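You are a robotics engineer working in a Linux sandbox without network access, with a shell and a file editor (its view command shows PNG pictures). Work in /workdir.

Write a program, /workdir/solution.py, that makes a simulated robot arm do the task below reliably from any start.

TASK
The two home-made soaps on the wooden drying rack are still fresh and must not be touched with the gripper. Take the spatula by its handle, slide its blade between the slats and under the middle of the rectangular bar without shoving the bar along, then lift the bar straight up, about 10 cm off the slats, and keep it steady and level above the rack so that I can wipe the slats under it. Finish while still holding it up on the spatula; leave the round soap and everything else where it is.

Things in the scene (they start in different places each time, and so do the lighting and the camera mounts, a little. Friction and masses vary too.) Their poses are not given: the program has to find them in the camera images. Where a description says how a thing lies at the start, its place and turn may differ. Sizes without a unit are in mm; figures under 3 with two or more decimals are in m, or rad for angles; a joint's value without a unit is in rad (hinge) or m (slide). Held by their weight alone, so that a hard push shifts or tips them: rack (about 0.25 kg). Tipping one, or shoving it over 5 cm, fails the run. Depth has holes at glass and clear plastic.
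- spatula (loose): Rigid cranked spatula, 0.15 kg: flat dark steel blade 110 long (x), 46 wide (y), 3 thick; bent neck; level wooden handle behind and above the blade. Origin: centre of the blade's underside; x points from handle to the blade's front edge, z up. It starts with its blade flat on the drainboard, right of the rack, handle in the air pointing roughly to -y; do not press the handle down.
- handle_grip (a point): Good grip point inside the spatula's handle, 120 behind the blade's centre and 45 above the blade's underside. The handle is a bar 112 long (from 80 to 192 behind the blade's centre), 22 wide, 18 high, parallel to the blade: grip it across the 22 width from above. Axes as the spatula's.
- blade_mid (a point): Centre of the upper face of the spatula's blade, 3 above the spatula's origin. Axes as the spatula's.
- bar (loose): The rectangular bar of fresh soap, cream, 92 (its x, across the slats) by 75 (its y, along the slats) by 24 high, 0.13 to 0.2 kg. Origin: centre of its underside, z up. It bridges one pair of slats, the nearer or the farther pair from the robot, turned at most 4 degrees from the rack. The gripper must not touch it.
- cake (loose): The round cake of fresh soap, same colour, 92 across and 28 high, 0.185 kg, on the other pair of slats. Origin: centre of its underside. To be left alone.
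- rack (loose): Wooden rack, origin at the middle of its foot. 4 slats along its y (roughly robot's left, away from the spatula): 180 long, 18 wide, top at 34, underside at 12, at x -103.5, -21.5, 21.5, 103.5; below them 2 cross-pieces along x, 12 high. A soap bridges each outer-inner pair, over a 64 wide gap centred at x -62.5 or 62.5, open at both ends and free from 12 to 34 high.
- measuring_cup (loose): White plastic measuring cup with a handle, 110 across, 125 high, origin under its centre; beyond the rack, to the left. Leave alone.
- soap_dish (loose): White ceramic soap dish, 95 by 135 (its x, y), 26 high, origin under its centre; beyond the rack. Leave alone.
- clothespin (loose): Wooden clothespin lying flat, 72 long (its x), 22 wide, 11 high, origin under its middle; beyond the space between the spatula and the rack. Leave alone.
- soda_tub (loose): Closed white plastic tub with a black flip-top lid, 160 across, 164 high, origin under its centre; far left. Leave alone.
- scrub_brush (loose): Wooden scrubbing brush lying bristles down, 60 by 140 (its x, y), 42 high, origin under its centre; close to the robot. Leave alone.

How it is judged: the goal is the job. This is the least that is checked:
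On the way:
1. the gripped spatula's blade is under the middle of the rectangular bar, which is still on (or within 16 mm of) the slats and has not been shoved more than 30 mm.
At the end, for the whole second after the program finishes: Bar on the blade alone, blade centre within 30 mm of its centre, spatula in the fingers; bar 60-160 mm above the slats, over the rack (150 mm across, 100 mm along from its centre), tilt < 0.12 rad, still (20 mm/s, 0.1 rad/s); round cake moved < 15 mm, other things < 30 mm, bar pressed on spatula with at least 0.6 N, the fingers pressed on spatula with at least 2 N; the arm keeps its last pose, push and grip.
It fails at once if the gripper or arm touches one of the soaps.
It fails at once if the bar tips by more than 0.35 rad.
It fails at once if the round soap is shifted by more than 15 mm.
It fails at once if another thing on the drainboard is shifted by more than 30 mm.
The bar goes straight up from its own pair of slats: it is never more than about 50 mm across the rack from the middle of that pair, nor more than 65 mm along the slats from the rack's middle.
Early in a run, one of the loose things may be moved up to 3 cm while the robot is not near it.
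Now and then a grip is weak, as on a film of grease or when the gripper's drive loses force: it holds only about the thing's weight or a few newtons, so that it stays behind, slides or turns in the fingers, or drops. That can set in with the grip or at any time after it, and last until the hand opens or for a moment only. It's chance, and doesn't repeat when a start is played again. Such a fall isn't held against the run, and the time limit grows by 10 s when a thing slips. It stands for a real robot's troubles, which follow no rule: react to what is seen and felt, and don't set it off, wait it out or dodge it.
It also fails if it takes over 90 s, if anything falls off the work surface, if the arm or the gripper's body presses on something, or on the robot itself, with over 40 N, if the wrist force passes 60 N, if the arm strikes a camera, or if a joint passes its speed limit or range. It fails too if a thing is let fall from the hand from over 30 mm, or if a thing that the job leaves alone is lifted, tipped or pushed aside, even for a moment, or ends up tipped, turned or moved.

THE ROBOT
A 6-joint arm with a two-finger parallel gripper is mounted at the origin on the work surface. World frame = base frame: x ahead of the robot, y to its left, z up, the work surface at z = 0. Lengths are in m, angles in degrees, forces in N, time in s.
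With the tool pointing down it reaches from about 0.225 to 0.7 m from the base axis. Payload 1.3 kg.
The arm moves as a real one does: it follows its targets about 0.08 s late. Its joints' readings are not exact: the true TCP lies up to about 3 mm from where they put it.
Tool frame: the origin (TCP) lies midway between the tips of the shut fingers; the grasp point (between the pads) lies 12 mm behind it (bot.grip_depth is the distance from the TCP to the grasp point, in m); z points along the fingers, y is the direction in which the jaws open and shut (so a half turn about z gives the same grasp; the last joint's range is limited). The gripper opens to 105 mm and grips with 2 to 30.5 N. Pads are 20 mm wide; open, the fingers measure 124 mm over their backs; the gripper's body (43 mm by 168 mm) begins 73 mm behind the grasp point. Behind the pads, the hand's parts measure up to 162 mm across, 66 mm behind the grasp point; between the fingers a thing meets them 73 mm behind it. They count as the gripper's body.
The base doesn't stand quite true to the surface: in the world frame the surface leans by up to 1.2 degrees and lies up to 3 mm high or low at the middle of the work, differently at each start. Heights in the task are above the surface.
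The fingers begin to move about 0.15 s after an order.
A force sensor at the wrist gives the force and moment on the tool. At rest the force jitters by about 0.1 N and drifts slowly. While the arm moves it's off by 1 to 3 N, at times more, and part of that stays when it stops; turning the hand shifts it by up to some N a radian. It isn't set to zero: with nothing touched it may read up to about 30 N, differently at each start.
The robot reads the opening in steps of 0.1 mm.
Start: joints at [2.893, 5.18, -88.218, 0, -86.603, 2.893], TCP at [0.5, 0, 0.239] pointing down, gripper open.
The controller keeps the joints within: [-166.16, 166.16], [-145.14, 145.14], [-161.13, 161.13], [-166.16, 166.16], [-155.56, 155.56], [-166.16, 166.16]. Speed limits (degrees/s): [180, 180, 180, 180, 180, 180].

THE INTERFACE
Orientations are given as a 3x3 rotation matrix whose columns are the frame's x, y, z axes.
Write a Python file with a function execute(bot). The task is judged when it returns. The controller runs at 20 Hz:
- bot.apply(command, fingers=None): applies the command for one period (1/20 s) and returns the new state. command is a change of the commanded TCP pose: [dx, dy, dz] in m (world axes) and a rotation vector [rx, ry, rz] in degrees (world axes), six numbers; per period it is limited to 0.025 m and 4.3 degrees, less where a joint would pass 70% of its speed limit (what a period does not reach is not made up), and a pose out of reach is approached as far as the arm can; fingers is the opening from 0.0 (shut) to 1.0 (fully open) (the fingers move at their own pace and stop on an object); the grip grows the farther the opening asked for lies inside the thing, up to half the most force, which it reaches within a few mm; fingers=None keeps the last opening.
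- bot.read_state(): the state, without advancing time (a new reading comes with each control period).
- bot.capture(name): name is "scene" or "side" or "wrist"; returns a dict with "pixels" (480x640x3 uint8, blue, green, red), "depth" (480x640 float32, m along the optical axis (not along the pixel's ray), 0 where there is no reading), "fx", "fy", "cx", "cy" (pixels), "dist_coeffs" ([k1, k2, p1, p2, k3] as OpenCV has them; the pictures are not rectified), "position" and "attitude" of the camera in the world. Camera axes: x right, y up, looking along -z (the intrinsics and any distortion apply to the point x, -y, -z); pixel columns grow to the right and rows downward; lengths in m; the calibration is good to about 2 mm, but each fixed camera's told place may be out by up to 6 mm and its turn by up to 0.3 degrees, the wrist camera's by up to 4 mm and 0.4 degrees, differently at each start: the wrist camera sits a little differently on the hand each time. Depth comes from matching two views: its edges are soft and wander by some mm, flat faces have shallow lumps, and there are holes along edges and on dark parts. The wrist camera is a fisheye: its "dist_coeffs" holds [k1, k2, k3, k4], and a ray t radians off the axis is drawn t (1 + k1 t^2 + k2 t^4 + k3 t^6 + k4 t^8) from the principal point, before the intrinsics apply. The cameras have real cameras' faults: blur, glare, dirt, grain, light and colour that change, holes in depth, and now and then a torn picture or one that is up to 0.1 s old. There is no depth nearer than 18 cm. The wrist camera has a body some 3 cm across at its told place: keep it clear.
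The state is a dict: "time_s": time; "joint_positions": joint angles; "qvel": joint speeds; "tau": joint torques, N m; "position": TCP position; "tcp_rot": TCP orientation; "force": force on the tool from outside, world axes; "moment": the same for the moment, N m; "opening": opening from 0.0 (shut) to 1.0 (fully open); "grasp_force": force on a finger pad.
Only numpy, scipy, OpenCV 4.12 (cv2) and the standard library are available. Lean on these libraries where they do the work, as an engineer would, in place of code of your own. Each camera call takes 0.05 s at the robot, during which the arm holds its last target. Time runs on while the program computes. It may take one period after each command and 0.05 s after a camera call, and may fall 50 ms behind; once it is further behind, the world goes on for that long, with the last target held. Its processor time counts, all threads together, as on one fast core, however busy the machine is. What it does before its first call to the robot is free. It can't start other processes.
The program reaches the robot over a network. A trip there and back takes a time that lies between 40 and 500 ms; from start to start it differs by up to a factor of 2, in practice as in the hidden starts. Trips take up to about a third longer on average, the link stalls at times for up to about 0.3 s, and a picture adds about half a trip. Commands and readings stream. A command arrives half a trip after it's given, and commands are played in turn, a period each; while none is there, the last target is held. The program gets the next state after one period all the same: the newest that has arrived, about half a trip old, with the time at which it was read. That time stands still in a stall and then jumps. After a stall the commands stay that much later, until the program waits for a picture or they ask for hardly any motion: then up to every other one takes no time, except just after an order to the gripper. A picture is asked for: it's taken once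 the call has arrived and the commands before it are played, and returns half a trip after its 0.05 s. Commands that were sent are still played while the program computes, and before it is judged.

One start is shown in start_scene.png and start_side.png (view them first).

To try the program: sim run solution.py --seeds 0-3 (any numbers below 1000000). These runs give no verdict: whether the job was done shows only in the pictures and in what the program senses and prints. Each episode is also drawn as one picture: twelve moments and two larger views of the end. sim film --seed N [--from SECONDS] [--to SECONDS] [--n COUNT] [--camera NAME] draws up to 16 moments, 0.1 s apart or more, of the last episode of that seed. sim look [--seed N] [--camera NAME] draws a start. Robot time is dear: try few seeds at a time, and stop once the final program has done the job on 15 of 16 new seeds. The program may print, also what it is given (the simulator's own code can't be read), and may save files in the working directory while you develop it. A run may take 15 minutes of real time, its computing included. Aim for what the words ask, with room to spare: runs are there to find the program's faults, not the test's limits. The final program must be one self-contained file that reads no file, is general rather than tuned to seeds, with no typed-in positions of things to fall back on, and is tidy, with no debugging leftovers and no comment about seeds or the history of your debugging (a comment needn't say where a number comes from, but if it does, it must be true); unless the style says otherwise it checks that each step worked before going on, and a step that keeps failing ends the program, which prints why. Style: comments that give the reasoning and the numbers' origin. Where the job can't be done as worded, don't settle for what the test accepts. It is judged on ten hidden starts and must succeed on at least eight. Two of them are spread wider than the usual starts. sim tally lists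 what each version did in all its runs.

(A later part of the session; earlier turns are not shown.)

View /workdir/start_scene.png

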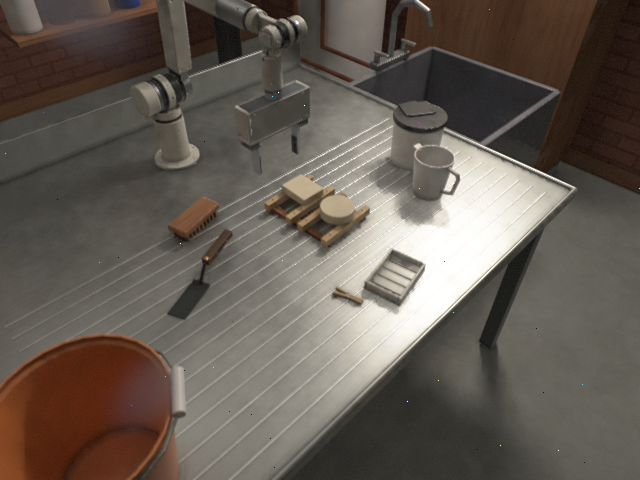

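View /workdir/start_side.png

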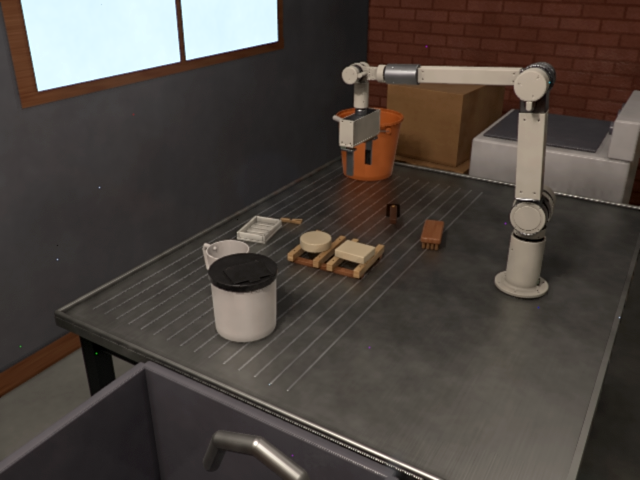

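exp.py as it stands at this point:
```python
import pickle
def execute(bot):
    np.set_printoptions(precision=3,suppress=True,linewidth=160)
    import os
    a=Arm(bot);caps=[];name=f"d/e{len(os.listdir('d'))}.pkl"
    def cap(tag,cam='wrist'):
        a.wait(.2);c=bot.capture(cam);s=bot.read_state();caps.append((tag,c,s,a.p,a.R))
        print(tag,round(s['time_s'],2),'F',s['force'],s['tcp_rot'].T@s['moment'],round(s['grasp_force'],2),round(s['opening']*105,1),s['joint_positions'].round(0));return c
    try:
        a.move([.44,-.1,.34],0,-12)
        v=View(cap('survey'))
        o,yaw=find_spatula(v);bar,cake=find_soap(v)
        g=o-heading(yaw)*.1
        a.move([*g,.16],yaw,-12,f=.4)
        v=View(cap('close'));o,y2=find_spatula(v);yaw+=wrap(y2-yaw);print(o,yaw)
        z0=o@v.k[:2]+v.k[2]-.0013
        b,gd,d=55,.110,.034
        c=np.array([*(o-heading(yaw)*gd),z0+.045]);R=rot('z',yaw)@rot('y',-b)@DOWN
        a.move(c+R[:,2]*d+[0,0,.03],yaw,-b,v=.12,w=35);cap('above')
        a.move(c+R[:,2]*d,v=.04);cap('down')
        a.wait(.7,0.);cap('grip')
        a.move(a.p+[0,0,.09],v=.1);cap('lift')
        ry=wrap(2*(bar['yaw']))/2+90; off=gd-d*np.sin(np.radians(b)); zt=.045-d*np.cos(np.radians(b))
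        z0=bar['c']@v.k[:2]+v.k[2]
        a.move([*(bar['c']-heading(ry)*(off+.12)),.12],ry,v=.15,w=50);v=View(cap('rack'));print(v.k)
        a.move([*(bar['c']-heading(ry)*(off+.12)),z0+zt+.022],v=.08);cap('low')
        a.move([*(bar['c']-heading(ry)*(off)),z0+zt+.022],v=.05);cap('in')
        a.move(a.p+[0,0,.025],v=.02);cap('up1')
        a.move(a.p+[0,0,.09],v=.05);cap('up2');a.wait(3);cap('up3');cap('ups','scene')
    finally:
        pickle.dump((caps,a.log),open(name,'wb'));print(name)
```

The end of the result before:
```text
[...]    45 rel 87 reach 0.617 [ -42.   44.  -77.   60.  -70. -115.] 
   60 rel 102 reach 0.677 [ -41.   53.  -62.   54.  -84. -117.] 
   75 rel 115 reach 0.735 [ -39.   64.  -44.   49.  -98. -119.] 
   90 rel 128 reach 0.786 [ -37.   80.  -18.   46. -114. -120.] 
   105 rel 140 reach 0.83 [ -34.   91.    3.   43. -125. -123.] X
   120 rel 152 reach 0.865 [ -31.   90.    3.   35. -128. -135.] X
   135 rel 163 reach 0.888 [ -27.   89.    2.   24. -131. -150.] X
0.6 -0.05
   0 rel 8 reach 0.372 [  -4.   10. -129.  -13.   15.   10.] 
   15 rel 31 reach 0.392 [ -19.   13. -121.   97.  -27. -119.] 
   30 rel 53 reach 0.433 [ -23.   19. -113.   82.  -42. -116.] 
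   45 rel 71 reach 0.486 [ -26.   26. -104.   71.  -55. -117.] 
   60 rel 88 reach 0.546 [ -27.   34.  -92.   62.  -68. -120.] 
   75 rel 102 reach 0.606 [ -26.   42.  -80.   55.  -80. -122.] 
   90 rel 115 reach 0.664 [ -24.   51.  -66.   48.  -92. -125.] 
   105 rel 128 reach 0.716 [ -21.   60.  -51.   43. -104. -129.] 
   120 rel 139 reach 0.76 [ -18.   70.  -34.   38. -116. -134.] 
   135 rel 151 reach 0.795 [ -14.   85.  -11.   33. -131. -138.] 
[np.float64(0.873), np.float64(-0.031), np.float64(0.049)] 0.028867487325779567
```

```bash
cd /workdir; cat > solution.py <<'E'
"""Lift the rectangular soap off its rack on a spatula and hold it there.

The grip decides the whole plan.  Spatula and bar twist the handle with 0.25 to 0.35 N m, and
the pads at their 15 N were measured to give way at about 0.2 N m.  So the hand takes the handle
across its width but leans back along it until the palm lies just over the handle's tail: under
load the tail bears on the palm, as on the heel of a hand, and the pads only have to carry force.
The arm can lean like that only for some headings, so a spatula that points elsewhere is first
turned round with an upright grip, which is enough for its own weight.

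Everything is measured with the wrist camera's depth.  Blade and rack are seen in one picture,
so the error of the camera's mount drops out of their alignment.

Poses are 4x4 matrices in the table's frame (z is height above the drainboard), which is fitted
anew in each picture.  Lengths are in m, angles in degrees.  Sizes of things are from the task.
"""
import itertools

import cv2
import numpy as np
from numpy.linalg import inv, norm
from scipy.optimize import least_squares
from scipy.spatial.transform import Rotation, Slerp

# The spatula, in its own frame.
BLADE_TIP, BLADE_HALF_WIDTH, BLADE_TOP = 0.055, 0.023, 0.003
HANDLE_MIDDLE, HANDLE_AXIS, HANDLE_TOP, HANDLE_WIDTH = -0.136, 0.045, 0.054, 0.022

# Rack and bar.  The "lane" frame lies on the table under the bar's middle, midway between the
# bar's two slats, with x along them, away from the spatula's side.
CROSS_PIECE_TOP, SLAT_TOP, SLAT_OFFSET = 0.012, 0.034, 0.041
BAR_ALONG, BAR_ACROSS, BAR_THICKNESS = 0.075, 0.092, 0.024
PASS_HEIGHT = 0.022                       # the blade's underside, midway in the free 12..34 mm
FULL_DEPTH = BAR_ALONG / 2 + BLADE_TIP    # of the tip past the bar's near face, when centred
ENTRY_DEPTH = -0.012                      # the scoop starts this far short of the bar
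LIFT = 0.100

# The robot.  Shoulder and wrist are from a fit of joint readings to TCP poses, which also gives
# 0.80 m as the stretched arm's length.
PERIOD = 0.05
FULL_OPENING = 0.105
SHOULDER = np.array([0.0, 0.0, 0.223])
WRIST_BEHIND_TCP = 0.284
MAX_REACH = 0.785
MAX_TWIST = 152         # of the hand from the arm's bearing; the last joint ends at 166
FIRM_GRIP = 13.0        # N; a sound grip reads 15.2
HAND_MOMENT = 0.87      # N m on the wrist sensor per sine of the hand's lean (measured)
SPATULA_MOMENT = 0.32   # the same for the held spatula: 1.47 N, 0.22 m out from the sensor

# The braced grip.  The palm is 85 mm behind the TCP and 43 mm thick, so its lower edge clears
# the handle's top by (85 - 35) cos 55 - 21.5 sin 55 - 9 = 2 mm: near, but not pressing it down.
BRACED_LEAN, BRACED_DEPTH = 55, 0.035
LOOK_LEAN = 14          # the camera is tilted back about this much, so it then looks straight down

# The part of the drainboard that is mapped: what the arm and the spatula can get at.
MAP_CORNER, MAP_SIZE = np.array([0.12, -0.70]), np.array([0.83, 1.20])
# Places for the hand from which the camera overlooks that area; most starts need only the first.
VIEWPOINTS = [(0.43, -0.08, 0.40), (0.36, -0.25, 0.34), (0.36, 0.12, 0.34),
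              (0.55, -0.22, 0.32), (0.55, 0.08, 0.32)]
ATTEMPTS = 4


class Setback(Exception):
    """A step did not work; the message says how."""


# ---------------------------------------------------------------------------------- geometry

def pose(x=0.0, y=0.0, z=0.0, yaw=0.0, dive=0.0):
    """A frame at (x, y, z) heading `yaw`, with its x axis pitched down by `dive`."""
    return frame_of(Rotation.from_euler("ZY", [yaw, dive], degrees=True).as_matrix(), (x, y, z))


def frame_of(rotation, position):
    frame = np.eye(4)
    frame[:3, :3], frame[:3, 3] = rotation, position
    return frame


def hand_pose(x, y, z, yaw, lean):
    """The hand pointing down, then leant back so that the fingers point ahead along `yaw`."""
    return pose(x, y, z, yaw, -lean) @ np.diag([1.0, -1.0, -1.0, 1.0])


def raised(frame, height):
    return pose(z=height) @ frame


def into(frame, points):
    return (points - frame[:3, 3]) @ frame[:3, :3]


def out_of(frame, points):
    return points @ frame[:3, :3].T + frame[:3, 3]


def within(points, x=(-1, 1), y=(-1, 1), z=(-1, 1)):
    inside = np.ones(len(points), bool)
    for values, (low, high) in zip(points.T, (x, y, z)):
        inside &= (values > low) & (values < high)
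    return inside


def wrap(angle):
    return (angle + 180) % 360 - 180


def yaw_of(frame):
    return np.degrees(np.arctan2(frame[1, 0], frame[0, 0]))


def tilt_of(frame):
    return np.degrees(np.arccos(min(frame[2, 2], 1.0)))


def bearing_of(point):
    return np.degrees(np.arctan2(point[1], point[0]))


def twist_of(hand):
    """The hand's yaw from the arm's bearing, which is about what the last joint has to turn."""
    return wrap(yaw_of(hand) - bearing_of(hand[:3, 3]))


def wrist_of(hand):
    return hand[:3, 3] - WRIST_BEHIND_TCP * hand[:3, 2]


def reach_of(hand):
    return norm(wrist_of(hand) - SHOULDER)


def between(start, end, count=12):
    """Hand poses on a straight line, turning the way round that the last joint's range allows."""
    yaws = [bearing_of(hand[:3, 3]) + twist_of(hand) for hand in (start, end)]
    leans = [(pose(yaw=-yaw) @ hand)[:3, :3] for yaw, hand in zip(yaws, (start, end))]
    shares = np.linspace(0, 1, count + 1)
    turns = Rotation.from_euler("z", np.interp(shares, [0, 1], yaws)[:, None], degrees=True)
    rotations = (turns * Slerp([0, 1], Rotation.from_matrix(leans))(shares)).as_matrix()
    return [frame_of(rotation, (1 - share) * start[:3, 3] + share * end[:3, 3])
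            for share, rotation in zip(shares, rotations)]


def box(x, y, z, step=0.008):
    """Points filling a box."""
    axes = [np.linspace(low, high, int((high - low) / step) + 2) for low, high in (x, y, z)]
    return np.stack(np.meshgrid(*axes), -1).reshape(-1, 3)


def hand_shape(opening):
    """Fingers, body and wrist in the tool frame; the wrist's box is generous."""
    half = opening / 2 + 0.0095
    return np.vstack([box((-0.010, 0.010), (-half, half), (-0.078, 0), 0.005),
                      box((-0.0215, 0.0215), (-0.084, 0.084), (-0.16, -0.078), 0.01),
                      box((-0.055, 0.055), (-0.055, 0.055), (-0.34, -0.19), 0.02)])


# The underside of blade and neck, and of the handle.
SPATULA_SHAPE = np.vstack([box((-0.08, BLADE_TIP), (-BLADE_HALF_WIDTH, BLADE_HALF_WIDTH), (0, 0)),
                           box((-0.192, -0.08), (-0.011, 0.011), (0.036, 0.036))])


def braced_hold(behind):
    """The hand in the spatula's frame, the pads crossing the handle `behind` the blade's centre."""
    return hand_pose(-behind, 0, HANDLE_AXIS, 0, BRACED_LEAN) @ pose(z=BRACED_DEPTH)


def upright_hold(behind, yaw):
    """The same for the upright grip, the fingertips 3 mm below the handle."""
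    return hand_pose(-behind, 0, HANDLE_AXIS - 0.012, yaw, 0)


def arm_can_brace(hand):
    """Limits from the arm's kinematics: with less twist the wrist is near its singularity, with
    more the last joint is near its end, and nearer than 0.38 m the elbow is folded tight."""
    twist = wrap(yaw_of(hand) - bearing_of(wrist_of(hand)))
    return 55 < twist < MAX_TWIST and 0.38 < reach_of(hand) < MAX_REACH - 0.01


def scoop(lane, entry_dive, depth):
    """The spatula with its tip `depth` past the bar's near face.

    It enters nose down and levels out as it goes in, always crossing under that face at
    PASS_HEIGHT.  That keeps its rear above whatever stands behind the rack, and the wrist,
    which trails far behind, within reach.
    """
    dive = entry_dive * (FULL_DEPTH - depth) / (FULL_DEPTH - ENTRY_DEPTH)
    return lane @ pose(-BAR_ALONG / 2, 0, PASS_HEIGHT, 0, dive) @ pose(depth - BLADE_TIP)


def tip_before_bar(lane, distance, height, dive):
    return lane @ pose(-BAR_ALONG / 2 - distance, 0, height, 0, dive) @ pose(-BLADE_TIP)


# ---------------------------------------------------------------------------------- seeing

def fit_plane(points, bands):
    """The frame on the plane through most of the points, over their origin and heading along
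    their x; points outside each of the narrowing `bands` are dropped in turn."""
    design = np.c_[points[:, :2], np.ones(len(points))]
    error = points[:, 2] - np.median(points[:, 2])
    for band in bands:
        kept = np.abs(error) < band
        solution = np.linalg.lstsq(design[kept], points[kept, 2], rcond=None)[0]
        error = points[:, 2] - design @ solution
    slope_x, slope_y, height = solution
    x, z = np.array([1, 0, slope_x]), np.array([-slope_x, -slope_y, 1])
    x, z = x / norm(x), z / norm(z)
    return frame_of(np.c_[x, np.cross(z, x), z], (0, 0, height))


def span(values):
    """Middle and length of the range of the values, strays aside."""
    low, high = np.percentile(values, [0.7, 99.3])
    return (low + high) / 2, high - low


def pixel_rays(picture):
    """Each pixel's ray in the fisheye camera's frame, scaled to unit depth."""
    rows, columns = picture["depth"].shape
    pixels = np.dstack(np.meshgrid(np.arange(columns), np.arange(rows))).astype(float)
    matrix = np.array([[picture["fx"], 0, picture["cx"]], [0, picture["fy"], picture["cy"]], [0, 0, 1]])
    x, y = cv2.fisheye.undistortPoints(pixels.reshape(-1, 1, 2), matrix,
                                       np.asarray(picture["dist_coeffs"], float)).reshape(-1, 2).T
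    return np.c_[x, -y, -np.ones_like(x)]


class View:
    """One wrist picture as points in the table's frame; `table` is that frame in the world."""

    def __init__(self, picture, rays):
        depth = picture["depth"]
        world = (rays * depth.reshape(-1, 1)) @ picture["attitude"].T + picture["position"]
        mapped = (depth.ravel() > 0) & within(world, *zip(MAP_CORNER, MAP_CORNER + MAP_SIZE), (-0.03, 0.3))
        world = world[mapped]
        floor = world[world[:, 2] < 0.025][::15]
        if len(floor) < 500:
            raise Setback("the wrist camera does not see the drainboard")
        self.table = fit_plane(floor, (0.01, 0.005, 0.003, 0.002, 0.002))
        self.points = into(self.table, world)

        # Soft depth edges hang false points in the air, beside depth jumps and large holes.
        square = np.ones((3, 3), np.uint8)
        jump = cv2.dilate(depth, square) - cv2.erode(np.where(depth > 0, depth, np.float32(9)), square)
        holes = cv2.morphologyEx((depth == 0).astype(np.uint8), cv2.MORPH_OPEN, square)
        sound = (jump < 0.025 * depth) & (cv2.dilate(holes, square, iterations=2) == 0)
        self.solid_points = self.points[sound.ravel()[mapped]]

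    def blobs(self, low, high):
        """The points of each connected thing, seen from above, between two heights."""
        cell, square = 0.002, np.ones((3, 3), np.uint8)
        points = self.points[within(self.points, z=(low, high))]
        shape = (MAP_SIZE / cell).astype(int)
        cells = tuple(np.clip((points[:, :2] - MAP_CORNER) / cell, 0, shape - 1).astype(int).T)
        image = np.zeros(shape, np.uint8)
        image[cells] = 1
        image = cv2.morphologyEx(cv2.morphologyEx(image, cv2.MORPH_CLOSE, square), cv2.MORPH_OPEN, square)
        count, labels, stats, _ = cv2.connectedComponentsWithStats(image)
        labels = labels[cells]
        # The smallest thing looked for, the handle, covers 600 cells.
        return [points[labels == i] for i in range(1, count) if stats[i, cv2.CC_STAT_AREA] > 300]


def outline(points):
    """Centre, length, width and the length's heading of the rectangle round the points."""
    centre, (length, width), yaw = cv2.minAreaRect(points[:, :2].astype(np.float32) * 1000)
    if length < width:
        length, width, yaw = width, length, yaw + 90
    return np.array(centre) / 1000, length / 1000, width / 1000, yaw


def find_spatula(view):
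    """The spatula's pose, from its handle's top face, or None."""
    # 47 mm is above the brush.  The lower cuts find a handle that has come to rest sloping.
    for low in (0.047, 0.037, 0.022):
        for blob in view.blobs(low, 0.12):
            centre, length, width, yaw = outline(blob)
            if 0.095 < length < 0.145 and 0.015 < width < 0.034:
                spatula = fit_spatula(view, blob, pose(*centre, 0, yaw))
                if spatula is not None:
                    return spatula
    return None


def fit_spatula(view, blob, rough):
    ridge = into(rough, blob)
    ridge = ridge[within(ridge, (-0.035, 0.035), (-0.006, 0.006))]
    if len(ridge) < 50:
        return None
    slope, height = np.polyfit(ridge[:, 0], ridge[:, 2], 1)
    if abs(height - HANDLE_TOP) < 0.004 and abs(slope) < 0.035:
        slope, height = 0, HANDLE_TOP     # it lies flat, and the table's plane is the better fit
    top = rough @ pose(z=height, dive=-np.degrees(np.arctan(slope)))

    # The centre line runs midway between the edges, which holes in the dark face do not move.
    near = into(top, view.points)
    near = near[within(near, (-0.1, 0.1), (-0.018, 0.018), (-0.05, 0.004))]
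    face = near[near[:, 2] > -0.004]
    slices = [(x, face[np.abs(face[:, 0] - x) < 0.008, 1]) for x in np.linspace(-0.04, 0.04, 6)]
    middles = [(x, span(y)[0]) for x, y in slices if len(y) > 20]
    if len(middles) < 4:
        return None
    skew, offset = np.polyfit(*np.transpose(middles), 1)
    middle, length = span(face[:, 0])
    if not 0.1 < length < 0.122:
        return None
    centred = pose(0, offset, 0, np.degrees(np.arctan(skew))) @ pose(middle)

    # The blade is at the end with the neck, whose top falls 1.2 mm per mm (measured).
    def neck_points(yaw):
        x, y, z = into(centred @ pose(0.056, yaw=0) if yaw == 0 else centred @ pose(-0.056, yaw=180), near).T
        return np.sum((x > 0.008) & (x < 0.03) & (np.abs(y) < 0.005) & (np.abs(z + 0.0045 + 1.2 * x) < 0.006))

    (fewer, _), (more, yaw) = sorted((neck_points(yaw), yaw) for yaw in (0, 180))
    if more < 2 * fewer + 10:
        return None
    return top @ centred @ pose(yaw=yaw) @ pose(-HANDLE_MIDDLE, 0, -HANDLE_TOP)


def find_lane(view):
    """The lane frame of the rectangular bar as it lies on its slats, or None."""
    for blob in view.blobs(0.052, 0.068):
        height = np.median(blob[:, 2])
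        top = blob[np.abs(blob[:, 2] - height) < 0.003]
        centre, length, width, yaw = outline(top)
        # The round soap is 92 both ways and stands 4 mm higher.
        if (abs(length - BAR_ACROSS) > 0.01 or abs(width - BAR_ALONG) > 0.009
                or abs(height - SLAT_TOP - BAR_THICKNESS) > 0.0025):
            continue
        lane = pose(*centre, 0, (yaw + 90) % 180)
        tops = view.points[np.abs(view.points[:, 2] - SLAT_TOP) < 0.003]
        # The bar may lie a little askew, so the lane is set by the slats' ends beside it.
        for band in (0.02, 0.012):
            x, y, _ = into(lane, tops).T
            on_slat = (np.abs(x) > 0.045) & (np.abs(x) < 0.1) & (np.abs(np.abs(y) - SLAT_OFFSET) < band)
            x, y = x[on_slat], y[on_slat]
            if min(np.sum(y > 0), np.sum(y < 0)) < 60:
                return None

            def overhang(line):
                # Only points near the edges of the 18 mm slats pull, so a half hidden one does no harm.
                off = y - np.sign(y) * SLAT_OFFSET - line[0] - line[1] * x
                return 1000 * (off - np.clip(off, -0.006, 0.006))

            offset, skew = least_squares(overhang, [0, 0], loss="soft_l1", f_scale=3, x_scale=[1e-3, 1e-2]).x
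            lane = lane @ pose(0, offset, 0, np.degrees(np.arctan(skew)))
        return lane @ pose(span(into(lane, top)[:, 0])[0])
    return None


def find_blade(view, expected):
    """The held spatula's pose, from its blade in the open near `expected`, or None.

    The pads fix its heading and roll; pitch and position are measured.
    """
    near = into(expected, view.points)
    near = near[within(near, (-0.04, 0.075), (-0.031, 0.031), (-0.014, 0.015))]
    core = near[within(near, (-0.03, 0.04), (-0.015, 0.015))]
    if len(core) < 400:
        return None
    plane = fit_plane(core, (0.008, 0.003, 0.0015))
    face = into(plane, near)
    face = face[np.abs(face[:, 2]) < 0.002]
    if len(face) < 800:
        return None
    (middle, length), (side, width) = span(face[:, 0]), span(face[:, 1])
    tip = middle + length / 2 + 0.002     # the soft edge takes about 2 mm off the face
    if abs(width - 2 * BLADE_HALF_WIDTH) > 0.008 or abs(tip - BLADE_TIP) > 0.014:
        return None
    dive = -np.degrees(np.arcsin(plane[2, 0]))
    return expected @ pose(0, side, plane[2, 3], 0, dive) @ pose(tip - BLADE_TIP, 0, -BLADE_TOP)


def find_bar(view, lane):
    """The pose of the bar (middle of its underside) on or over the lane, or None."""
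    near = into(lane, view.points)
    near = near[within(near, (-0.06, 0.07), (-0.065, 0.065), (SLAT_TOP + 0.012, 0.25))]
    core = near[within(near, (-0.022, 0.03), (-0.035, 0.035))]
    if len(core) < 800:
        return None
    plane = fit_plane(core, (0.012, 0.004, 0.002))
    face = into(plane, near)
    face = face[np.abs(face[:, 2]) < 0.002]
    if len(face) < 1500:
        return None
    (middle, length), (side, _) = span(face[:, 0]), span(face[:, 1])
    # Measured from the far edge: the near one can be inside the camera's blind 18 cm.
    return lane @ plane @ pose(middle + length / 2 + 0.002 - BAR_ALONG / 2, side, -BAR_THICKNESS)


class Clutter:
    """A height map of everything on the drainboard but the spatula."""

    CELL = 0.005

    def __init__(self):
        self.height = np.full((MAP_SIZE / self.CELL).astype(int), np.nan, np.float32)
        self.grown = {}

    def cells(self, points):
        cells = (points[:, :2] - MAP_CORNER) / self.CELL
        return tuple(np.clip(cells, 0, np.array(self.height.shape) - 1).astype(int).T)

    def update(self, view, spatula):
        points = view.solid_points.copy()
        own = into(spatula, points)
        points[within(own, (-0.2, -0.04), (-0.018, 0.018), (0, 0.065))
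               | within(own, (-0.058, 0.058), (-0.026, 0.026), (-0.003, 0.009)), 2] = 0
        cells = self.cells(points)
        height, count = np.zeros_like(self.height), np.zeros(self.height.shape, int)
        np.maximum.at(height, cells, points[:, 2].astype(np.float32))
        np.add.at(count, cells, 1)
        # Tall things are kept, as a close view may show their foot only.
        fresh = (count >= 3) & ~(self.height > np.maximum(height, 0.09))
        self.height[fresh] = height[fresh]
        self.grown = {}

    def under(self, points, margin=0.0):
        """The height of the clutter within `margin` of each point, -1 where there is none."""
        if margin not in self.grown:
            size = 2 * round(margin / self.CELL) + 1
            # 8 mm is above the table's ribs and the depth noise, and below the clothespin.
            things = np.where(self.height > 0.008, self.height, np.float32(-1))
            self.grown[margin] = cv2.dilate(things, cv2.getStructuringElement(cv2.MORPH_ELLIPSE, (size, size)))
        return self.grown[margin][self.cells(points)]

    def clears(self, shape, frames, margin, headroom=0.005):
        for frame in frames:
            points = out_of(frame, shape)
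            if np.any(points[:, 2] - self.under(points, margin) < headroom):
                return False
        return True

    def has_seen(self, points):
        return np.mean(np.isfinite(self.height[self.cells(points)])) > 0.85


# ---------------------------------------------------------------------------------- moving

class Arm:
    """Smooth moves, the fingers and the wrist camera, in the table's frame."""

    def __init__(self, bot):
        self.bot = bot
        self.state = bot.read_state()
        self.target = frame_of(self.state["tcp_rot"], self.state["position"])    # in the world
        self.table = np.eye(4)
        self.rays = None

    @property
    def hand(self):
        return inv(self.table) @ self.target

    @property
    def opening(self):
        return self.state["opening"] * FULL_OPENING

    def step(self, target, opening=None):
        turn = Rotation.from_matrix(target[:3, :3] @ self.target[:3, :3].T).as_rotvec(degrees=True)
        self.state = self.bot.apply(np.r_[target[:3, 3] - self.target[:3, 3], turn],
                                    None if opening is None else opening / FULL_OPENING)
        self.target = target

    def wait(self, seconds):
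        for _ in range(round(seconds / PERIOD)):
            self.step(self.target)

    def follow(self, hands, speed, turn_rate=65, alarm=None):
        """Go through the poses.  Stops early, and returns False, if `alarm()` holds for three
        readings running.  Turning stays under the controller's 86 degrees/s, so that no command
        is cut short."""
        frames = np.array([self.target] + [self.table @ hand for hand in hands])
        rotations = Rotation.from_matrix(frames[:, :3, :3])
        turns = np.degrees((rotations[1:] * rotations[:-1].inv()).magnitude())
        shifts = norm(np.diff(frames[:, :3, 3], axis=0), axis=1)
        times = np.r_[0, np.cumsum(np.maximum(shifts / speed, turns / turn_rate) + 1e-6)]
        # Steady pace, with 0.35 s to speed up and as long to slow down.
        pace = np.convolve(np.ones(int(times[-1] / PERIOD) + 1), np.hanning(9)[1:-1])
        ticks = np.minimum(np.cumsum(pace) / pace.sum() * times[-1], times[-1])
        positions = np.transpose([np.interp(ticks, times, axis) for axis in frames[:, :3, 3].T])
        alarms = 0
        for rotation, position in zip(Slerp(times, rotations)(ticks).as_matrix(), positions):
            last_reading = self.state["time_s"]
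            self.step(frame_of(rotation, position))
            if alarm and self.state["time_s"] > last_reading:
                alarms = alarms + 1 if alarm() else 0
                if alarms == 3:
                    return False
        return True

    def move(self, hand, speed=0.3, turn_rate=65, alarm=None):
        return self.follow(between(self.hand, hand), speed, turn_rate, alarm)

    def at_rest(self):
        return np.abs(self.state["qvel"]).max() < 1.0

    def settle(self):
        """Wait until the readings, which lag by the network's trip, show the arm has arrived."""
        for _ in range(30):
            self.step(self.target)
            if self.at_rest() and norm(self.state["position"] - self.target[:3, 3]) < 0.003:
                return

    def set_fingers(self, opening):
        self.step(self.target, opening)

    def wait_for(self, condition):
        """Hold still until it is true, for at most a slow trip, a stall and the fingers' travel."""
        for _ in range(36):
            if condition():
                return True
            self.step(self.target)
        return False

    def look(self):
        self.wait(0.25)      # the arm follows 0.08 s late and a picture can be 0.1 s old
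        picture = self.bot.capture("wrist")
        self.state = self.bot.read_state()
        if self.wait_for(self.at_rest):
            # Commands are relative, so counting on from the reading sheds any error gathered.
            self.target = frame_of(self.state["tcp_rot"], self.state["position"])
        if self.rays is None:
            self.rays = pixel_rays(picture)
        view = View(picture, self.rays)
        self.table = view.table
        return view

    def look_for(self, finder, tries=2):
        """The view and what `finder` makes of it; looks again, as a picture can be torn."""
        for _ in range(tries):
            view = self.look()
            found = finder(view)
            if found is not None:
                break
        return view, found

    def moment(self, carried=0.0):
        """The wrist moment about the jaws' axis, positive nose down, less the share that the
        lean gives to the hand's weight and to a `carried` one."""
        rotation = self.state["tcp_rot"]
        return -rotation[:, 1] @ self.state["moment"] - (HAND_MOMENT + carried) * rotation[2, 0]

    def mean_moment(self, carried=0.0):
        readings = []
        for _ in range(3):
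            self.step(self.target)
            readings.append(self.moment(carried))
        return np.mean(readings)

    def push_alarm(self):
        """An alarm for 8 N more on the hand than now, well above the 3 N that motion adds."""
        force = self.state["force"]
        return lambda: norm(self.state["force"] - force) > 8


# ---------------------------------------------------------------------------------- the job

class Job:
    def __init__(self, bot):
        self.arm = Arm(bot)
        self.clutter = Clutter()
        self.spatula = None    # where it was last seen or left
        self.lane = None
        self.hold = None       # the hand's pose in the spatula's frame, while it is gripped
        self.load = 0.0        # the wrist moment when the braced grip was last seen to be sound

    def run(self):
        for _ in range(ATTEMPTS):
            try:
                self.take_spatula()
                self.aim_at_gap()
                self.slide_under_bar()
                self.lift_bar()
                return
            except Setback as setback:
                print(f"Setback at {self.arm.state['time_s']:.1f} s: {setback}.")
                # A weak grip may last until the hand opens, so each retry starts with a new one.
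                self.let_go()
        print(f"Giving up after {ATTEMPTS} attempts, for the reasons above.")

    # ---- finding things

    def survey(self):
        arm = self.arm
        views = [arm.look()]     # from here the camera sees what the fingers hide from higher up
        self.spatula = None
        for viewpoint in VIEWPOINTS:
            arm.move(hand_pose(*viewpoint, 0, LOOK_LEAN))
            views.append(arm.look())
            spatula, lane = find_spatula(views[-1]), find_lane(views[-1])
            self.spatula = self.spatula if spatula is None else spatula
            self.lane = self.lane if lane is None else lane
            if self.spatula is not None and self.lane is not None:
                for view in views:
                    self.clutter.update(view, self.spatula)
                return
        raise Setback("cannot find the " + ("spatula" if self.spatula is None else "bar on its slats"))

    def look_closely(self):
        """Measure the spatula from just above it; False if it is not where it was."""
        handle = (self.spatula @ pose(HANDLE_MIDDLE))[:3, 3]
        yaw = bearing_of(handle) + np.clip(wrap(yaw_of(self.spatula) - bearing_of(handle)), -140, 140)
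        # High enough for depth on the handle, and a little back so the palm does not hide its tail.
        self.arm.set_fingers(FULL_OPENING)
        self.arm.move(pose(*handle[:2], 0, yaw) @ hand_pose(-0.025, 0, 0.17, 0, LOOK_LEAN))
        view, spatula = self.arm.look_for(find_spatula)
        if spatula is None:
            return False
        self.spatula = spatula
        self.clutter.update(view, spatula)
        return True

    def locate_spatula(self):
        if self.spatula is None or self.lane is None or not self.look_closely():
            self.survey()
            if not self.look_closely():
                raise Setback("cannot make out the spatula from close by")

    # ---- gripping

    def held_spatula(self):
        return self.arm.hand @ inv(self.hold)

    def handle_in_fingers(self):
        return abs(self.arm.opening - HANDLE_WIDTH) < 0.003

    def grip_failing(self):
        return not self.handle_in_fingers() or self.arm.state["grasp_force"] < FIRM_GRIP

    def load_changed(self):
        """The spatula adds 0.3 N m and moving adds up to 0.1, so this is a slip or a knock."""
        return self.grip_failing() or abs(self.arm.moment(SPATULA_MOMENT) - self.load) > 0.15

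    def check_grip(self):
        if not self.handle_in_fingers():
            raise Setback("the handle is not in the fingers")
        if self.grip_failing():
            raise Setback(f"the grip is weak ({self.arm.state['grasp_force']:.1f} N)")

    def choose_hold(self, holds):
        """The first of the holds, and an opening, that leave the hand the most room; or None."""
        for margin, opening in ((0.01, 0.046), (0.005, 0.036), (0.0, 0.034)):
            for hold in holds:
                if self.clutter.clears(hand_shape(opening), [self.spatula @ hold], margin, 0.003):
                    return hold, opening
        return None

    def choose_braced_hold(self):
        # Far forward gives the load the least lever.  At 130 mm the tail still reaches the palm.
        holds = [braced_hold(behind) for behind in (0.112, 0.121, 0.130)]
        return self.choose_hold([hold for hold in holds if arm_can_brace(self.spatula @ hold)])

    def grip(self, hold, opening):
        """Come down on the handle and close.  Returns the wrist moment of the empty hand."""
        arm, hand = self.arm, self.spatula @ hold
        arm.set_fingers(opening)
        arm.move(raised(hand, 0.05))
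        if not arm.move(hand, 0.07, alarm=arm.push_alarm()):
            raise Setback("the hand met something on its way down to the handle")
        arm.settle()
        empty = arm.mean_moment()
        arm.set_fingers(0.0)
        self.hold = hold
        arm.wait_for(lambda: not self.grip_failing() or arm.opening < 0.015)
        self.check_grip()
        return empty

    def lift_off(self, height):
        """Raise the spatula, first edging away from anything that might overhang the blade."""
        start = self.arm.hand
        blade = out_of(self.spatula, SPATULA_SHAPE[SPATULA_SHAPE[:, 2] == 0])
        crowded = self.clutter.under(blade, 0.01) > blade[:, 2] + 0.005
        path = [raised(start, height)]
        if crowded.any():
            away = blade[:, :2].mean(0) - blade[crowded, :2].mean(0)
            aside = pose(*(0.012 * away / max(norm(away), 0.01))) @ start
            path = [raised(start, 0.003), raised(aside, 0.004), raised(aside, height)]
        self.arm.follow(path, 0.06, alarm=self.grip_failing)

    def carrying_path(self, hold, start, end, height):
        """Hand poses from `start` to `end` with the spatula at least `height` up, or None if that
        would pass within 30 mm of something (a thing may have been moved so far since it was seen)."""
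        ends = [raised(spatula, max(0, height - out_of(spatula, SPATULA_SHAPE)[:, 2].min())) @ hold
                for spatula in (start, end)]
        path = between(*ends, count=16)
        shape = np.vstack([into(hold, SPATULA_SHAPE), hand_shape(HANDLE_WIDTH)])
        return path if self.clutter.clears(shape, path, 0.03, 0.01) else None

    def in_lane(self, spatula):
        """Whether the blade is between the bar's slats, or over them."""
        relative = inv(self.lane) @ spatula
        tip = (relative @ pose(BLADE_TIP))[:3, 3]
        return -0.09 < tip[0] < 0.09 and abs(tip[1]) < 0.02 and abs(yaw_of(relative)) < 15

    def let_go(self):
        """Lower whatever is still in the fingers until it rests, open, and back off upwards."""
        arm = self.arm
        if self.hold is not None:
            held = self.held_spatula()
            self.spatula = pose(*held[:2, 3], 0, yaw_of(held))
            if self.handle_in_fingers():
                under = self.clutter.under(out_of(self.spatula, SPATULA_SHAPE[SPATULA_SHAPE[:, 2] == 0]))
                rest = CROSS_PIECE_TOP if self.in_lane(held) else max(under.max(), 0)
                pushing = arm.push_alarm()
                arm.move(raised(self.spatula, min(rest, max(held[2, 3], 0))) @ self.hold, 0.07, 30,
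                         lambda: pushing() or not self.handle_in_fingers())
                arm.wait(0.15)
            self.hold = None
            arm.set_fingers(0.036)     # narrow enough to stay between the slats
            arm.wait_for(lambda: arm.opening > 0.033)
        if arm.hand[2, 3] < 0.12:
            arm.move(raised(arm.hand, 0.06), 0.15)

    # ---- the steps

    def take_spatula(self):
        """End with the spatula in the braced grip, in the open air."""
        self.locate_spatula()
        if self.choose_braced_hold() is None:
            self.turn_spatula()
            self.locate_spatula()
        choice = self.choose_braced_hold()
        if choice is None:
            raise Setback("the spatula lies where the hand cannot lean over its handle")
        self.grip(*choice)
        if self.in_lane(self.spatula) and self.spatula[2, 3] < SLAT_TOP - 0.005:
            self.back_out()
        else:
            self.lift_off(0.025)
        self.measure_hold()

    def turn_spatula(self):
        """With an upright grip, lay the spatula down where the braced grip can take it."""
        arm = self.arm
        # The spatula alone has 0.09 N m about the first of these places, 0.13 about the last.
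        holds = [upright_hold(behind, yaw) for yaw in (0, 180) for behind in (0.096, 0.108, 0.120)]
        choice = self.choose_hold([hold for hold in holds if abs(twist_of(self.spatula @ hold)) < MAX_TWIST])
        if choice is None:
            raise Setback("there is no room for the fingers beside the handle")
        hold = choice[0]
        place, path = self.plan_turn(hold)
        empty = self.grip(*choice)
        self.lift_off(max(path[0][2, 3] - arm.hand[2, 3], 0.01))
        arm.settle()
        self.check_grip()
        if abs(arm.mean_moment() - empty) < 0.055:
            raise Setback("the blade stayed behind when the handle was lifted")
        if not arm.follow(path, 0.2, alarm=self.grip_failing):
            raise Setback("the grip failed while the spatula was being turned")
        arm.move(place @ hold, 0.06)
        self.let_go()

    def plan_turn(self, hold):
        """A free place and heading for the spatula that is little out of the way, and a path to
        it that is as low as the clutter allows, so that a slip does no harm."""
        braced = braced_hold(0.112)
        handle, goal = (self.spatula @ hold)[:2, 3], (self.lane @ pose(-0.25))[:2, 3]
        offsets = np.arange(-0.24, 0.25, 0.04)

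        def detour(option):
            dx, dy, yaw = option    # a degree of turning takes as long as 3 mm of travel
            return (np.hypot(dx, dy) + 0.7 * norm(handle + (dx, dy) - goal)
                    + 0.001 * abs(yaw - yaw_of(self.lane)))

        def suits(place):
            # Well inside the limits, as the spatula will not land exactly there.
            return (abs(twist_of(place @ hold)) < MAX_TWIST
                    and all(arm_can_brace(place @ pose(yaw=error) @ braced) for error in (-6, 6))
                    and self.clutter.has_seen(out_of(place, SPATULA_SHAPE))
                    and self.clutter.clears(SPATULA_SHAPE * (1, 1, 0), [place], 0.035)
                    and self.clutter.clears(hand_shape(0.046), [place @ braced], 0.02))

        options = sorted(itertools.product(offsets, offsets, (45, 65, 85)), key=detour)
        places = (pose(*(handle + (dx, dy)), 0, yaw) @ pose(-hold[0, 3]) for dx, dy, yaw in options)
        places = list(itertools.islice(filter(suits, places), 25))
        for height, place in itertools.product((0.015, 0.03, 0.06, 0.08, 0.11), places):
            path = self.carrying_path(hold, self.spatula, place, height)
            if path is not None:
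                return place, path
        raise Setback("there is no free place to turn the spatula to")

    def measure_hold(self):
        """See how the spatula really sits in the hand.  Returns the view."""
        view, spatula = self.arm.look_for(lambda view: find_blade(view, self.held_spatula()))
        self.check_grip()
        if spatula is None:
            raise Setback("the blade is not where the grip should hold it")
        self.hold = inv(spatula) @ self.arm.hand
        # A little droop only brings the tail to the palm; more means the handle is sliding out.
        lean = np.degrees(np.arcsin(self.hold[2, 0]))
        if abs(lean - BRACED_LEAN) > 9:
            raise Setback("the spatula has turned in the fingers")
        self.load = self.arm.moment(SPATULA_MOMENT)
        return view

    def entry_dive(self):
        """The gentlest dive that keeps the start of the scoop within reach."""
        for dive in (20, 27, 34):
            if reach_of(scoop(self.lane, dive, ENTRY_DEPTH) @ self.hold) < MAX_REACH - 0.01:
                break
        return dive

    def stand_off(self):
        """Where the spatula waits while the gap is measured: above the slats, and short of the
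        bar even if the rack was moved 30 mm; drawn in towards the base if that is out of reach."""
        spatula = tip_before_bar(self.lane, 0.055, 0.052, self.entry_dive())
        wrist = wrist_of(spatula @ self.hold)
        excess = max(0, reach_of(spatula @ self.hold) - MAX_REACH)
        return pose(*(-excess * wrist[:2] / norm(wrist[:2]))) @ spatula

    def scoop_path(self, start, end):
        dive = self.entry_dive()
        return [scoop(self.lane, dive, depth) @ self.hold for depth in np.linspace(start, end, 15)]

    def lead_in(self):
        """The pose over the gap from which the tip can sink to the start of the scoop."""
        return tip_before_bar(self.lane, 0.025, 0.044, self.entry_dive()) @ self.hold

    def back_out(self):
        """Withdraw a spatula that was picked up from between the slats, along the scoop."""
        tip = (inv(self.lane) @ self.spatula @ pose(BLADE_TIP))[0, 3]
        depth = np.clip(tip + BAR_ALONG / 2, ENTRY_DEPTH, FULL_DEPTH)
        path = self.scoop_path(depth, ENTRY_DEPTH) + [self.lead_in(), self.stand_off() @ self.hold]
        if not (self.arm.move(path[0], 0.03, 15, self.grip_failing)
                and self.arm.follow(path, 0.06, 20, self.grip_failing)):
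            raise Setback("the grip failed while the blade was being withdrawn")

    def aim_at_gap(self):
        """Carry the spatula to the stand-off and measure blade and gap in one picture."""
        for _ in range(4):
            paths = (self.carrying_path(self.hold, self.held_spatula(), self.stand_off(), height)
                     for height in (0.025, 0.045, 0.06, 0.08, 0.11))
            path = next(filter(None, paths), None)
            if path is None:
                raise Setback("there is no clear way to the rack")
            arrived = (self.arm.move(path[0], 0.1, alarm=self.load_changed)
                       and self.arm.follow(path, 0.18, 45, self.load_changed))
            view = self.measure_hold()
            lane = find_lane(view) if arrived else None
            if lane is not None:
                change, self.lane = inv(self.lane) @ lane, lane
                # A large change means the view was not square on: look again from the new place.
                if norm(change[:2, 3]) < 0.015 and abs(yaw_of(change)) < 5:
                    return
        raise Setback("cannot get a steady measure of the gap under the bar")

    def slide_under_bar(self):
        arm = self.arm
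        path = self.scoop_path(ENTRY_DEPTH, FULL_DEPTH)
        if max(map(reach_of, path)) > MAX_REACH + 0.012:
            raise Setback("the bar is beyond the reach of the leaning hand")
        if not (arm.move(self.lead_in(), 0.1, alarm=self.load_changed)
                and arm.follow(path, 0.045, 15, self.load_changed)):
            raise Setback("the spatula slipped or touched something on its way in")
        _, bar = arm.look_for(lambda view: find_bar(view, self.lane))
        self.check_grip()
        if self.load_changed():
            raise Setback("the spatula does not hang free under the bar")
        if bar is None or norm((inv(self.held_spatula()) @ bar)[:2, 3]) > 0.015:
            raise Setback("the blade is not under the middle of the bar")

    def lift_bar(self):
        arm = self.arm
        # Under the bar's weight the blade sinks 2 to 7 degrees, until the tail meets the palm.
        # This first rise takes that up, nosing up a little to meet it, and just clears the slats.
        arm.move(self.lane @ pose(z=PASS_HEIGHT + 0.032, dive=-2) @ self.hold, 0.035, alarm=self.grip_failing)
        for _ in range(4):
            self.check_grip()
            _, bar = arm.look_for(lambda view: find_bar(view, self.lane))
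            self.check_grip()
            if bar is None or bar[2, 3] < SLAT_TOP + 0.004:
                raise Setback("the bar has not come up with the blade")
            if tilt_of(bar) > 9 or norm((inv(self.held_spatula()) @ bar)[:2, 3]) > 0.02:
                raise Setback("the bar does not lie well on the blade")
            height = bar[2, 3] - SLAT_TOP
            if abs(height - LIFT) < 0.01 and tilt_of(bar) < 2:
                print(f"Holding the bar {1000 * height:.0f} mm above the slats, {tilt_of(bar):.1f} degrees from level.")
                return
            # From here it is the bar, as seen in the hand, that is steered: level and straight up.
            self.load = arm.moment(SPATULA_MOMENT)
            bar_hold = inv(bar) @ arm.hand
            level = pose(*bar[:2, 3], SLAT_TOP + LIFT, yaw_of(bar))
            first_leg = raised(level, min(0, height + 0.02 - LIFT))
            arm.follow([first_leg @ bar_hold, level @ bar_hold], 0.06, 8, self.load_changed)
        raise Setback("the bar does not stay level")


def execute(bot):
    cv2.setNumThreads(1)     # processor time counts for all threads together
    Job(bot).run()
E
cat > harness.py <<'E'

# ---- development harness (appended to a copy of solution.py)
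import pickle as _pk, os as _os, time as _tm
_execute=execute
FAULT=None
class _Bot:
    def __init__(s,b): s.b=b;s.caps=[];s.log=[];s.tag='';s.grip_depth=b.grip_depth;s.count=None;s.done=False;s.cur=1.
    def read_state(s): return s.b.read_state()
    def apply(s,c,f=None):
        if f is not None: s.cur=f
        if FAULT and not s.done:
            if s.tag==FAULT[0] and s.count is None: s.count=0
            if s.count is not None:
                s.count+=1
                if s.count==FAULT[1]: f=FAULT[2]/105;print('FAULT',s.log[-1][0]['time_s'])
                if s.count==FAULT[1]+FAULT[3]: f=s.cur;s.done=True
        st=s.b.apply(c,f);s.log.append((st,s.tag,c));return st
    def capture(s,n):
        c=s.b.capture(n);s.caps.append((s.tag,c,s.b.read_state()));return c
def execute(bot):
    np.set_printoptions(precision=1,suppress=True,linewidth=160)
    b=_Bot(bot);G=globals()
    def d(T): return None if T is None else f"{T[:3,3]*1000} yaw {yaw_of(T):.1f} dive {-np.degrees(np.arcsin(T[2,0])):.1f}"
    def wrapf(n):
        f=G[n]
        def g(*a):
            r=f(*a)
            if n=='find_blade': print('  blade-vs-expected',d(None if r is None else inv(a[1])@r))
            elif n=='find_bar': print('  bar-in-lane',d(None if r is None else inv(a[1])@r))
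            else: print('  '+n,d(r))
            return r
        G[n]=g
    for n in('find_spatula','find_lane','find_blade','find_bar'):wrapf(n)
    def wrapm(n):
        f=getattr(Job,n)
        def g(self,*a):
            old=b.tag;b.tag=n
            if n not in('grip','lift_off'):print(f"{self.arm.state['time_s']:.1f} {n}")
            try:return f(self,*a)
            finally:b.tag=old
        setattr(Job,n,g)
    for n in('survey','turn_spatula','grip','lift_off','aim_at_gap','slide_under_bar','lift_bar','let_go','back_out'):wrapm(n)
    worst={};lc=Job.load_changed
    def lc2(self):
        worst[b.tag]=max(worst.get(b.tag,0),round(float(abs(self.arm.moment(SPATULA_MOMENT)-self.load)),3));return lc(self)
    Job.load_changed=lc2
    try:_execute(b)
    finally:
        q=np.array([s['joint_positions'] for s,_,_ in b.log]);print('dM',worst,'q',q.min(0).round(),q.max(0).round())
        _os.makedirs('r',exist_ok=True);n=f"r/{_os.getpid()}.pkl";print(n);_pk.dump((b.caps,b.log),open(n,'wb'))
E
cat > off.py <<'E'
import pickle,glob,numpy as np
from solution import *
np.set_printoptions(precision=1,suppress=True,linewidth=160)
def d(T): return None if T is None else f"{T[:3,3]*1000} yaw {yaw_of(T):.1f} dive {-np.degrees(np.arcsin(T[2,0])):.1f}"
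if __name__=='__main__':
  import time
  rays=None
  class B:
    def read_state(s):return st
  for f in sorted(glob.glob('s/*'),key=lambda f:int(f.split('_')[1][:-4])):
    c,st=pickle.load(open(f,'rb'));rays=pixel_rays(c) if rays is None else rays
    t=time.process_time();v=View(c,rays);S=find_spatula(v);L=find_lane(v);print(f,d(S),'|',d(L))
    if S is None or L is None:continue
    j=Job(B());j.spatula=S;j.lane=L;j.clutter.update(v,S);ch=j.choose_braced_hold()
    if ch is None:
        holds=[upright_hold(b,y) for y in(0,180) for b in(.096,.108,.12)]
        ch=j.choose_hold([h for h in holds if abs(twist_of(S@h))<MAX_TWIST]);p,path=j.plan_turn(ch[0]);print('    turn',d(ch[0]),ch[1],'to',d(p),'z',path[0][2,3].round(3))
    else: print('    direct',d(ch[0]),ch[1])
    j.hold=braced_hold(.112);print('    dive',j.entry_dive(),max(map(reach_of,j.scoop_path(ENTRY_DEPTH,FULL_DEPTH))).round(3),round(time.process_time()-t,2))
E
OMP_NUM_THREADS=1 OPENBLAS_NUM_THREADS=1 python3 off.py
```

```text
s/s3_7388.pkl [ 422.8 -119.5    0. ] yaw 145.1 dive -0.0 | [665.3 133.2   0. ] yaw 99.5 dive -0.0
    turn [-96.   0.  33.] yaw 180.0 dive -0.0 0.046 to [509.9 -78.8   0. ] yaw 85.0 dive -0.0 z 0.093
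    dive 20 0.754 0.14
s/s2_7389.pkl [ 470.9 -107.3    0. ] yaw 95.1 dive -0.0 | [674.3 216.5   0. ] yaw 81.7 dive -0.0
    direct [-83.3   0.   24.9] yaw 0.0 dive -55.0 0.046
    dive 20 0.645 0.07
s/s0_7391.pkl [ 634.1 -339.3   -0. ] yaw -106.5 dive -0.0 | [635.6 232.1   0. ] yaw 81.6 dive -0.0
    turn [-96.   0.  33.] yaw 0.0 dive -0.0 0.046 to [ 729.4 -139.4    0. ] yaw 45.0 dive -0.0 z 0.063
    dive 20 0.604 0.1
s/s1_7396.pkl [ 650.2 -153.4    0. ] yaw 74.0 dive -0.0 | [483.6 174.7   0. ] yaw 91.5 dive -0.0
    direct [-83.3   0.   24.9] yaw 0.0 dive -55.0 0.046
    dive 20 0.528 0.06
s/s7_7609.pkl [ 599.9 -314.9    0. ] yaw -95.1 dive -0.0 | [601.3  93.5   0. ] yaw 85.6 dive -0.0
    turn [-96.   0.  33.] yaw 0.0 dive -0.0 0.046 to [ 576.9 -123.6    0. ] yaw 85.0 dive -0.0 z 0.048
    dive 20 0.632 0.08
s/s6_7611.pkl [552.7 -63.4   0. ] yaw 52.9 dive -0.0 | [587.   69.6   0. ] yaw 87.4 dive -0.0
    direct [-83.3   0.   24.9] yaw 0.0 dive -55.0 0.046
    dive 20 0.639 0.06
s/s5_7615.pkl [ 446.  -138.5    0. ] yaw 111.3 dive -0.0 | [690.9 162.3   0. ] yaw 84.8 dive -0.0
    direct [-83.3   0.   24.9] yaw 0.0 dive -55.0 0.046
    dive 20 0.69 0.06
s/s4_7618.pkl [ 534.1 -183.5    0. ] yaw 55.5 dive -0.0 | [463.9 216.9   0. ] yaw 95.7 dive -0.0
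    direct [-83.3   0.   24.9] yaw 0.0 dive -55.0 0.046
    dive 20 0.521 0.07
s/s8_7829.pkl [ 660.  -270.4    0. ] yaw -40.1 dive -0.0 | [562.7 185.9   0. ] yaw 96.0 dive -0.0
    turn [-96.   0.  33.] yaw 0.0 dive -0.0 0.046 to [ 595.  -112.9    0. ] yaw 85.0 dive -0.0 z 0.048
    dive 20 0.624 0.08
s/s9_7832.pkl [ 541.6 -157.1    0. ] yaw 121.1 dive -0.0 | [536.4  79.3   0. ] yaw 83.3 dive -0.0
    turn [-96.   0.  33.] yaw 0.0 dive -0.0 0.046 to [ 599.5 -143.7    0. ] yaw 85.0 dive -0.0 z 0.048
    dive 20 0.568 0.08
s/s10_7835.pkl [ 394.9 -400.1   -5.9] yaw -98.8 dive 2.8 | [438.2 227.3   0. ] yaw 79.9 dive -0.0
    turn [-96.   0.  33.] yaw 0.0 dive -0.0 0.046 to [ 457.8 -171.3    0. ] yaw 85.0 dive -0.0 z 0.055
    dive 20 0.407 0.09
s/s11_7838.pkl [ 546.9 -153.3    0. ] yaw 113.4 dive -0.0 | [678.  159.3   0. ] yaw 83.0 dive -0.0
    turn [-96.   0.  33.] yaw 0.0 dive -0.0 0.046 to [ 593.4 -145.8    0. ] yaw 85.0 dive -0.0 z 0.048
    dive 20 0.669 0.08
```

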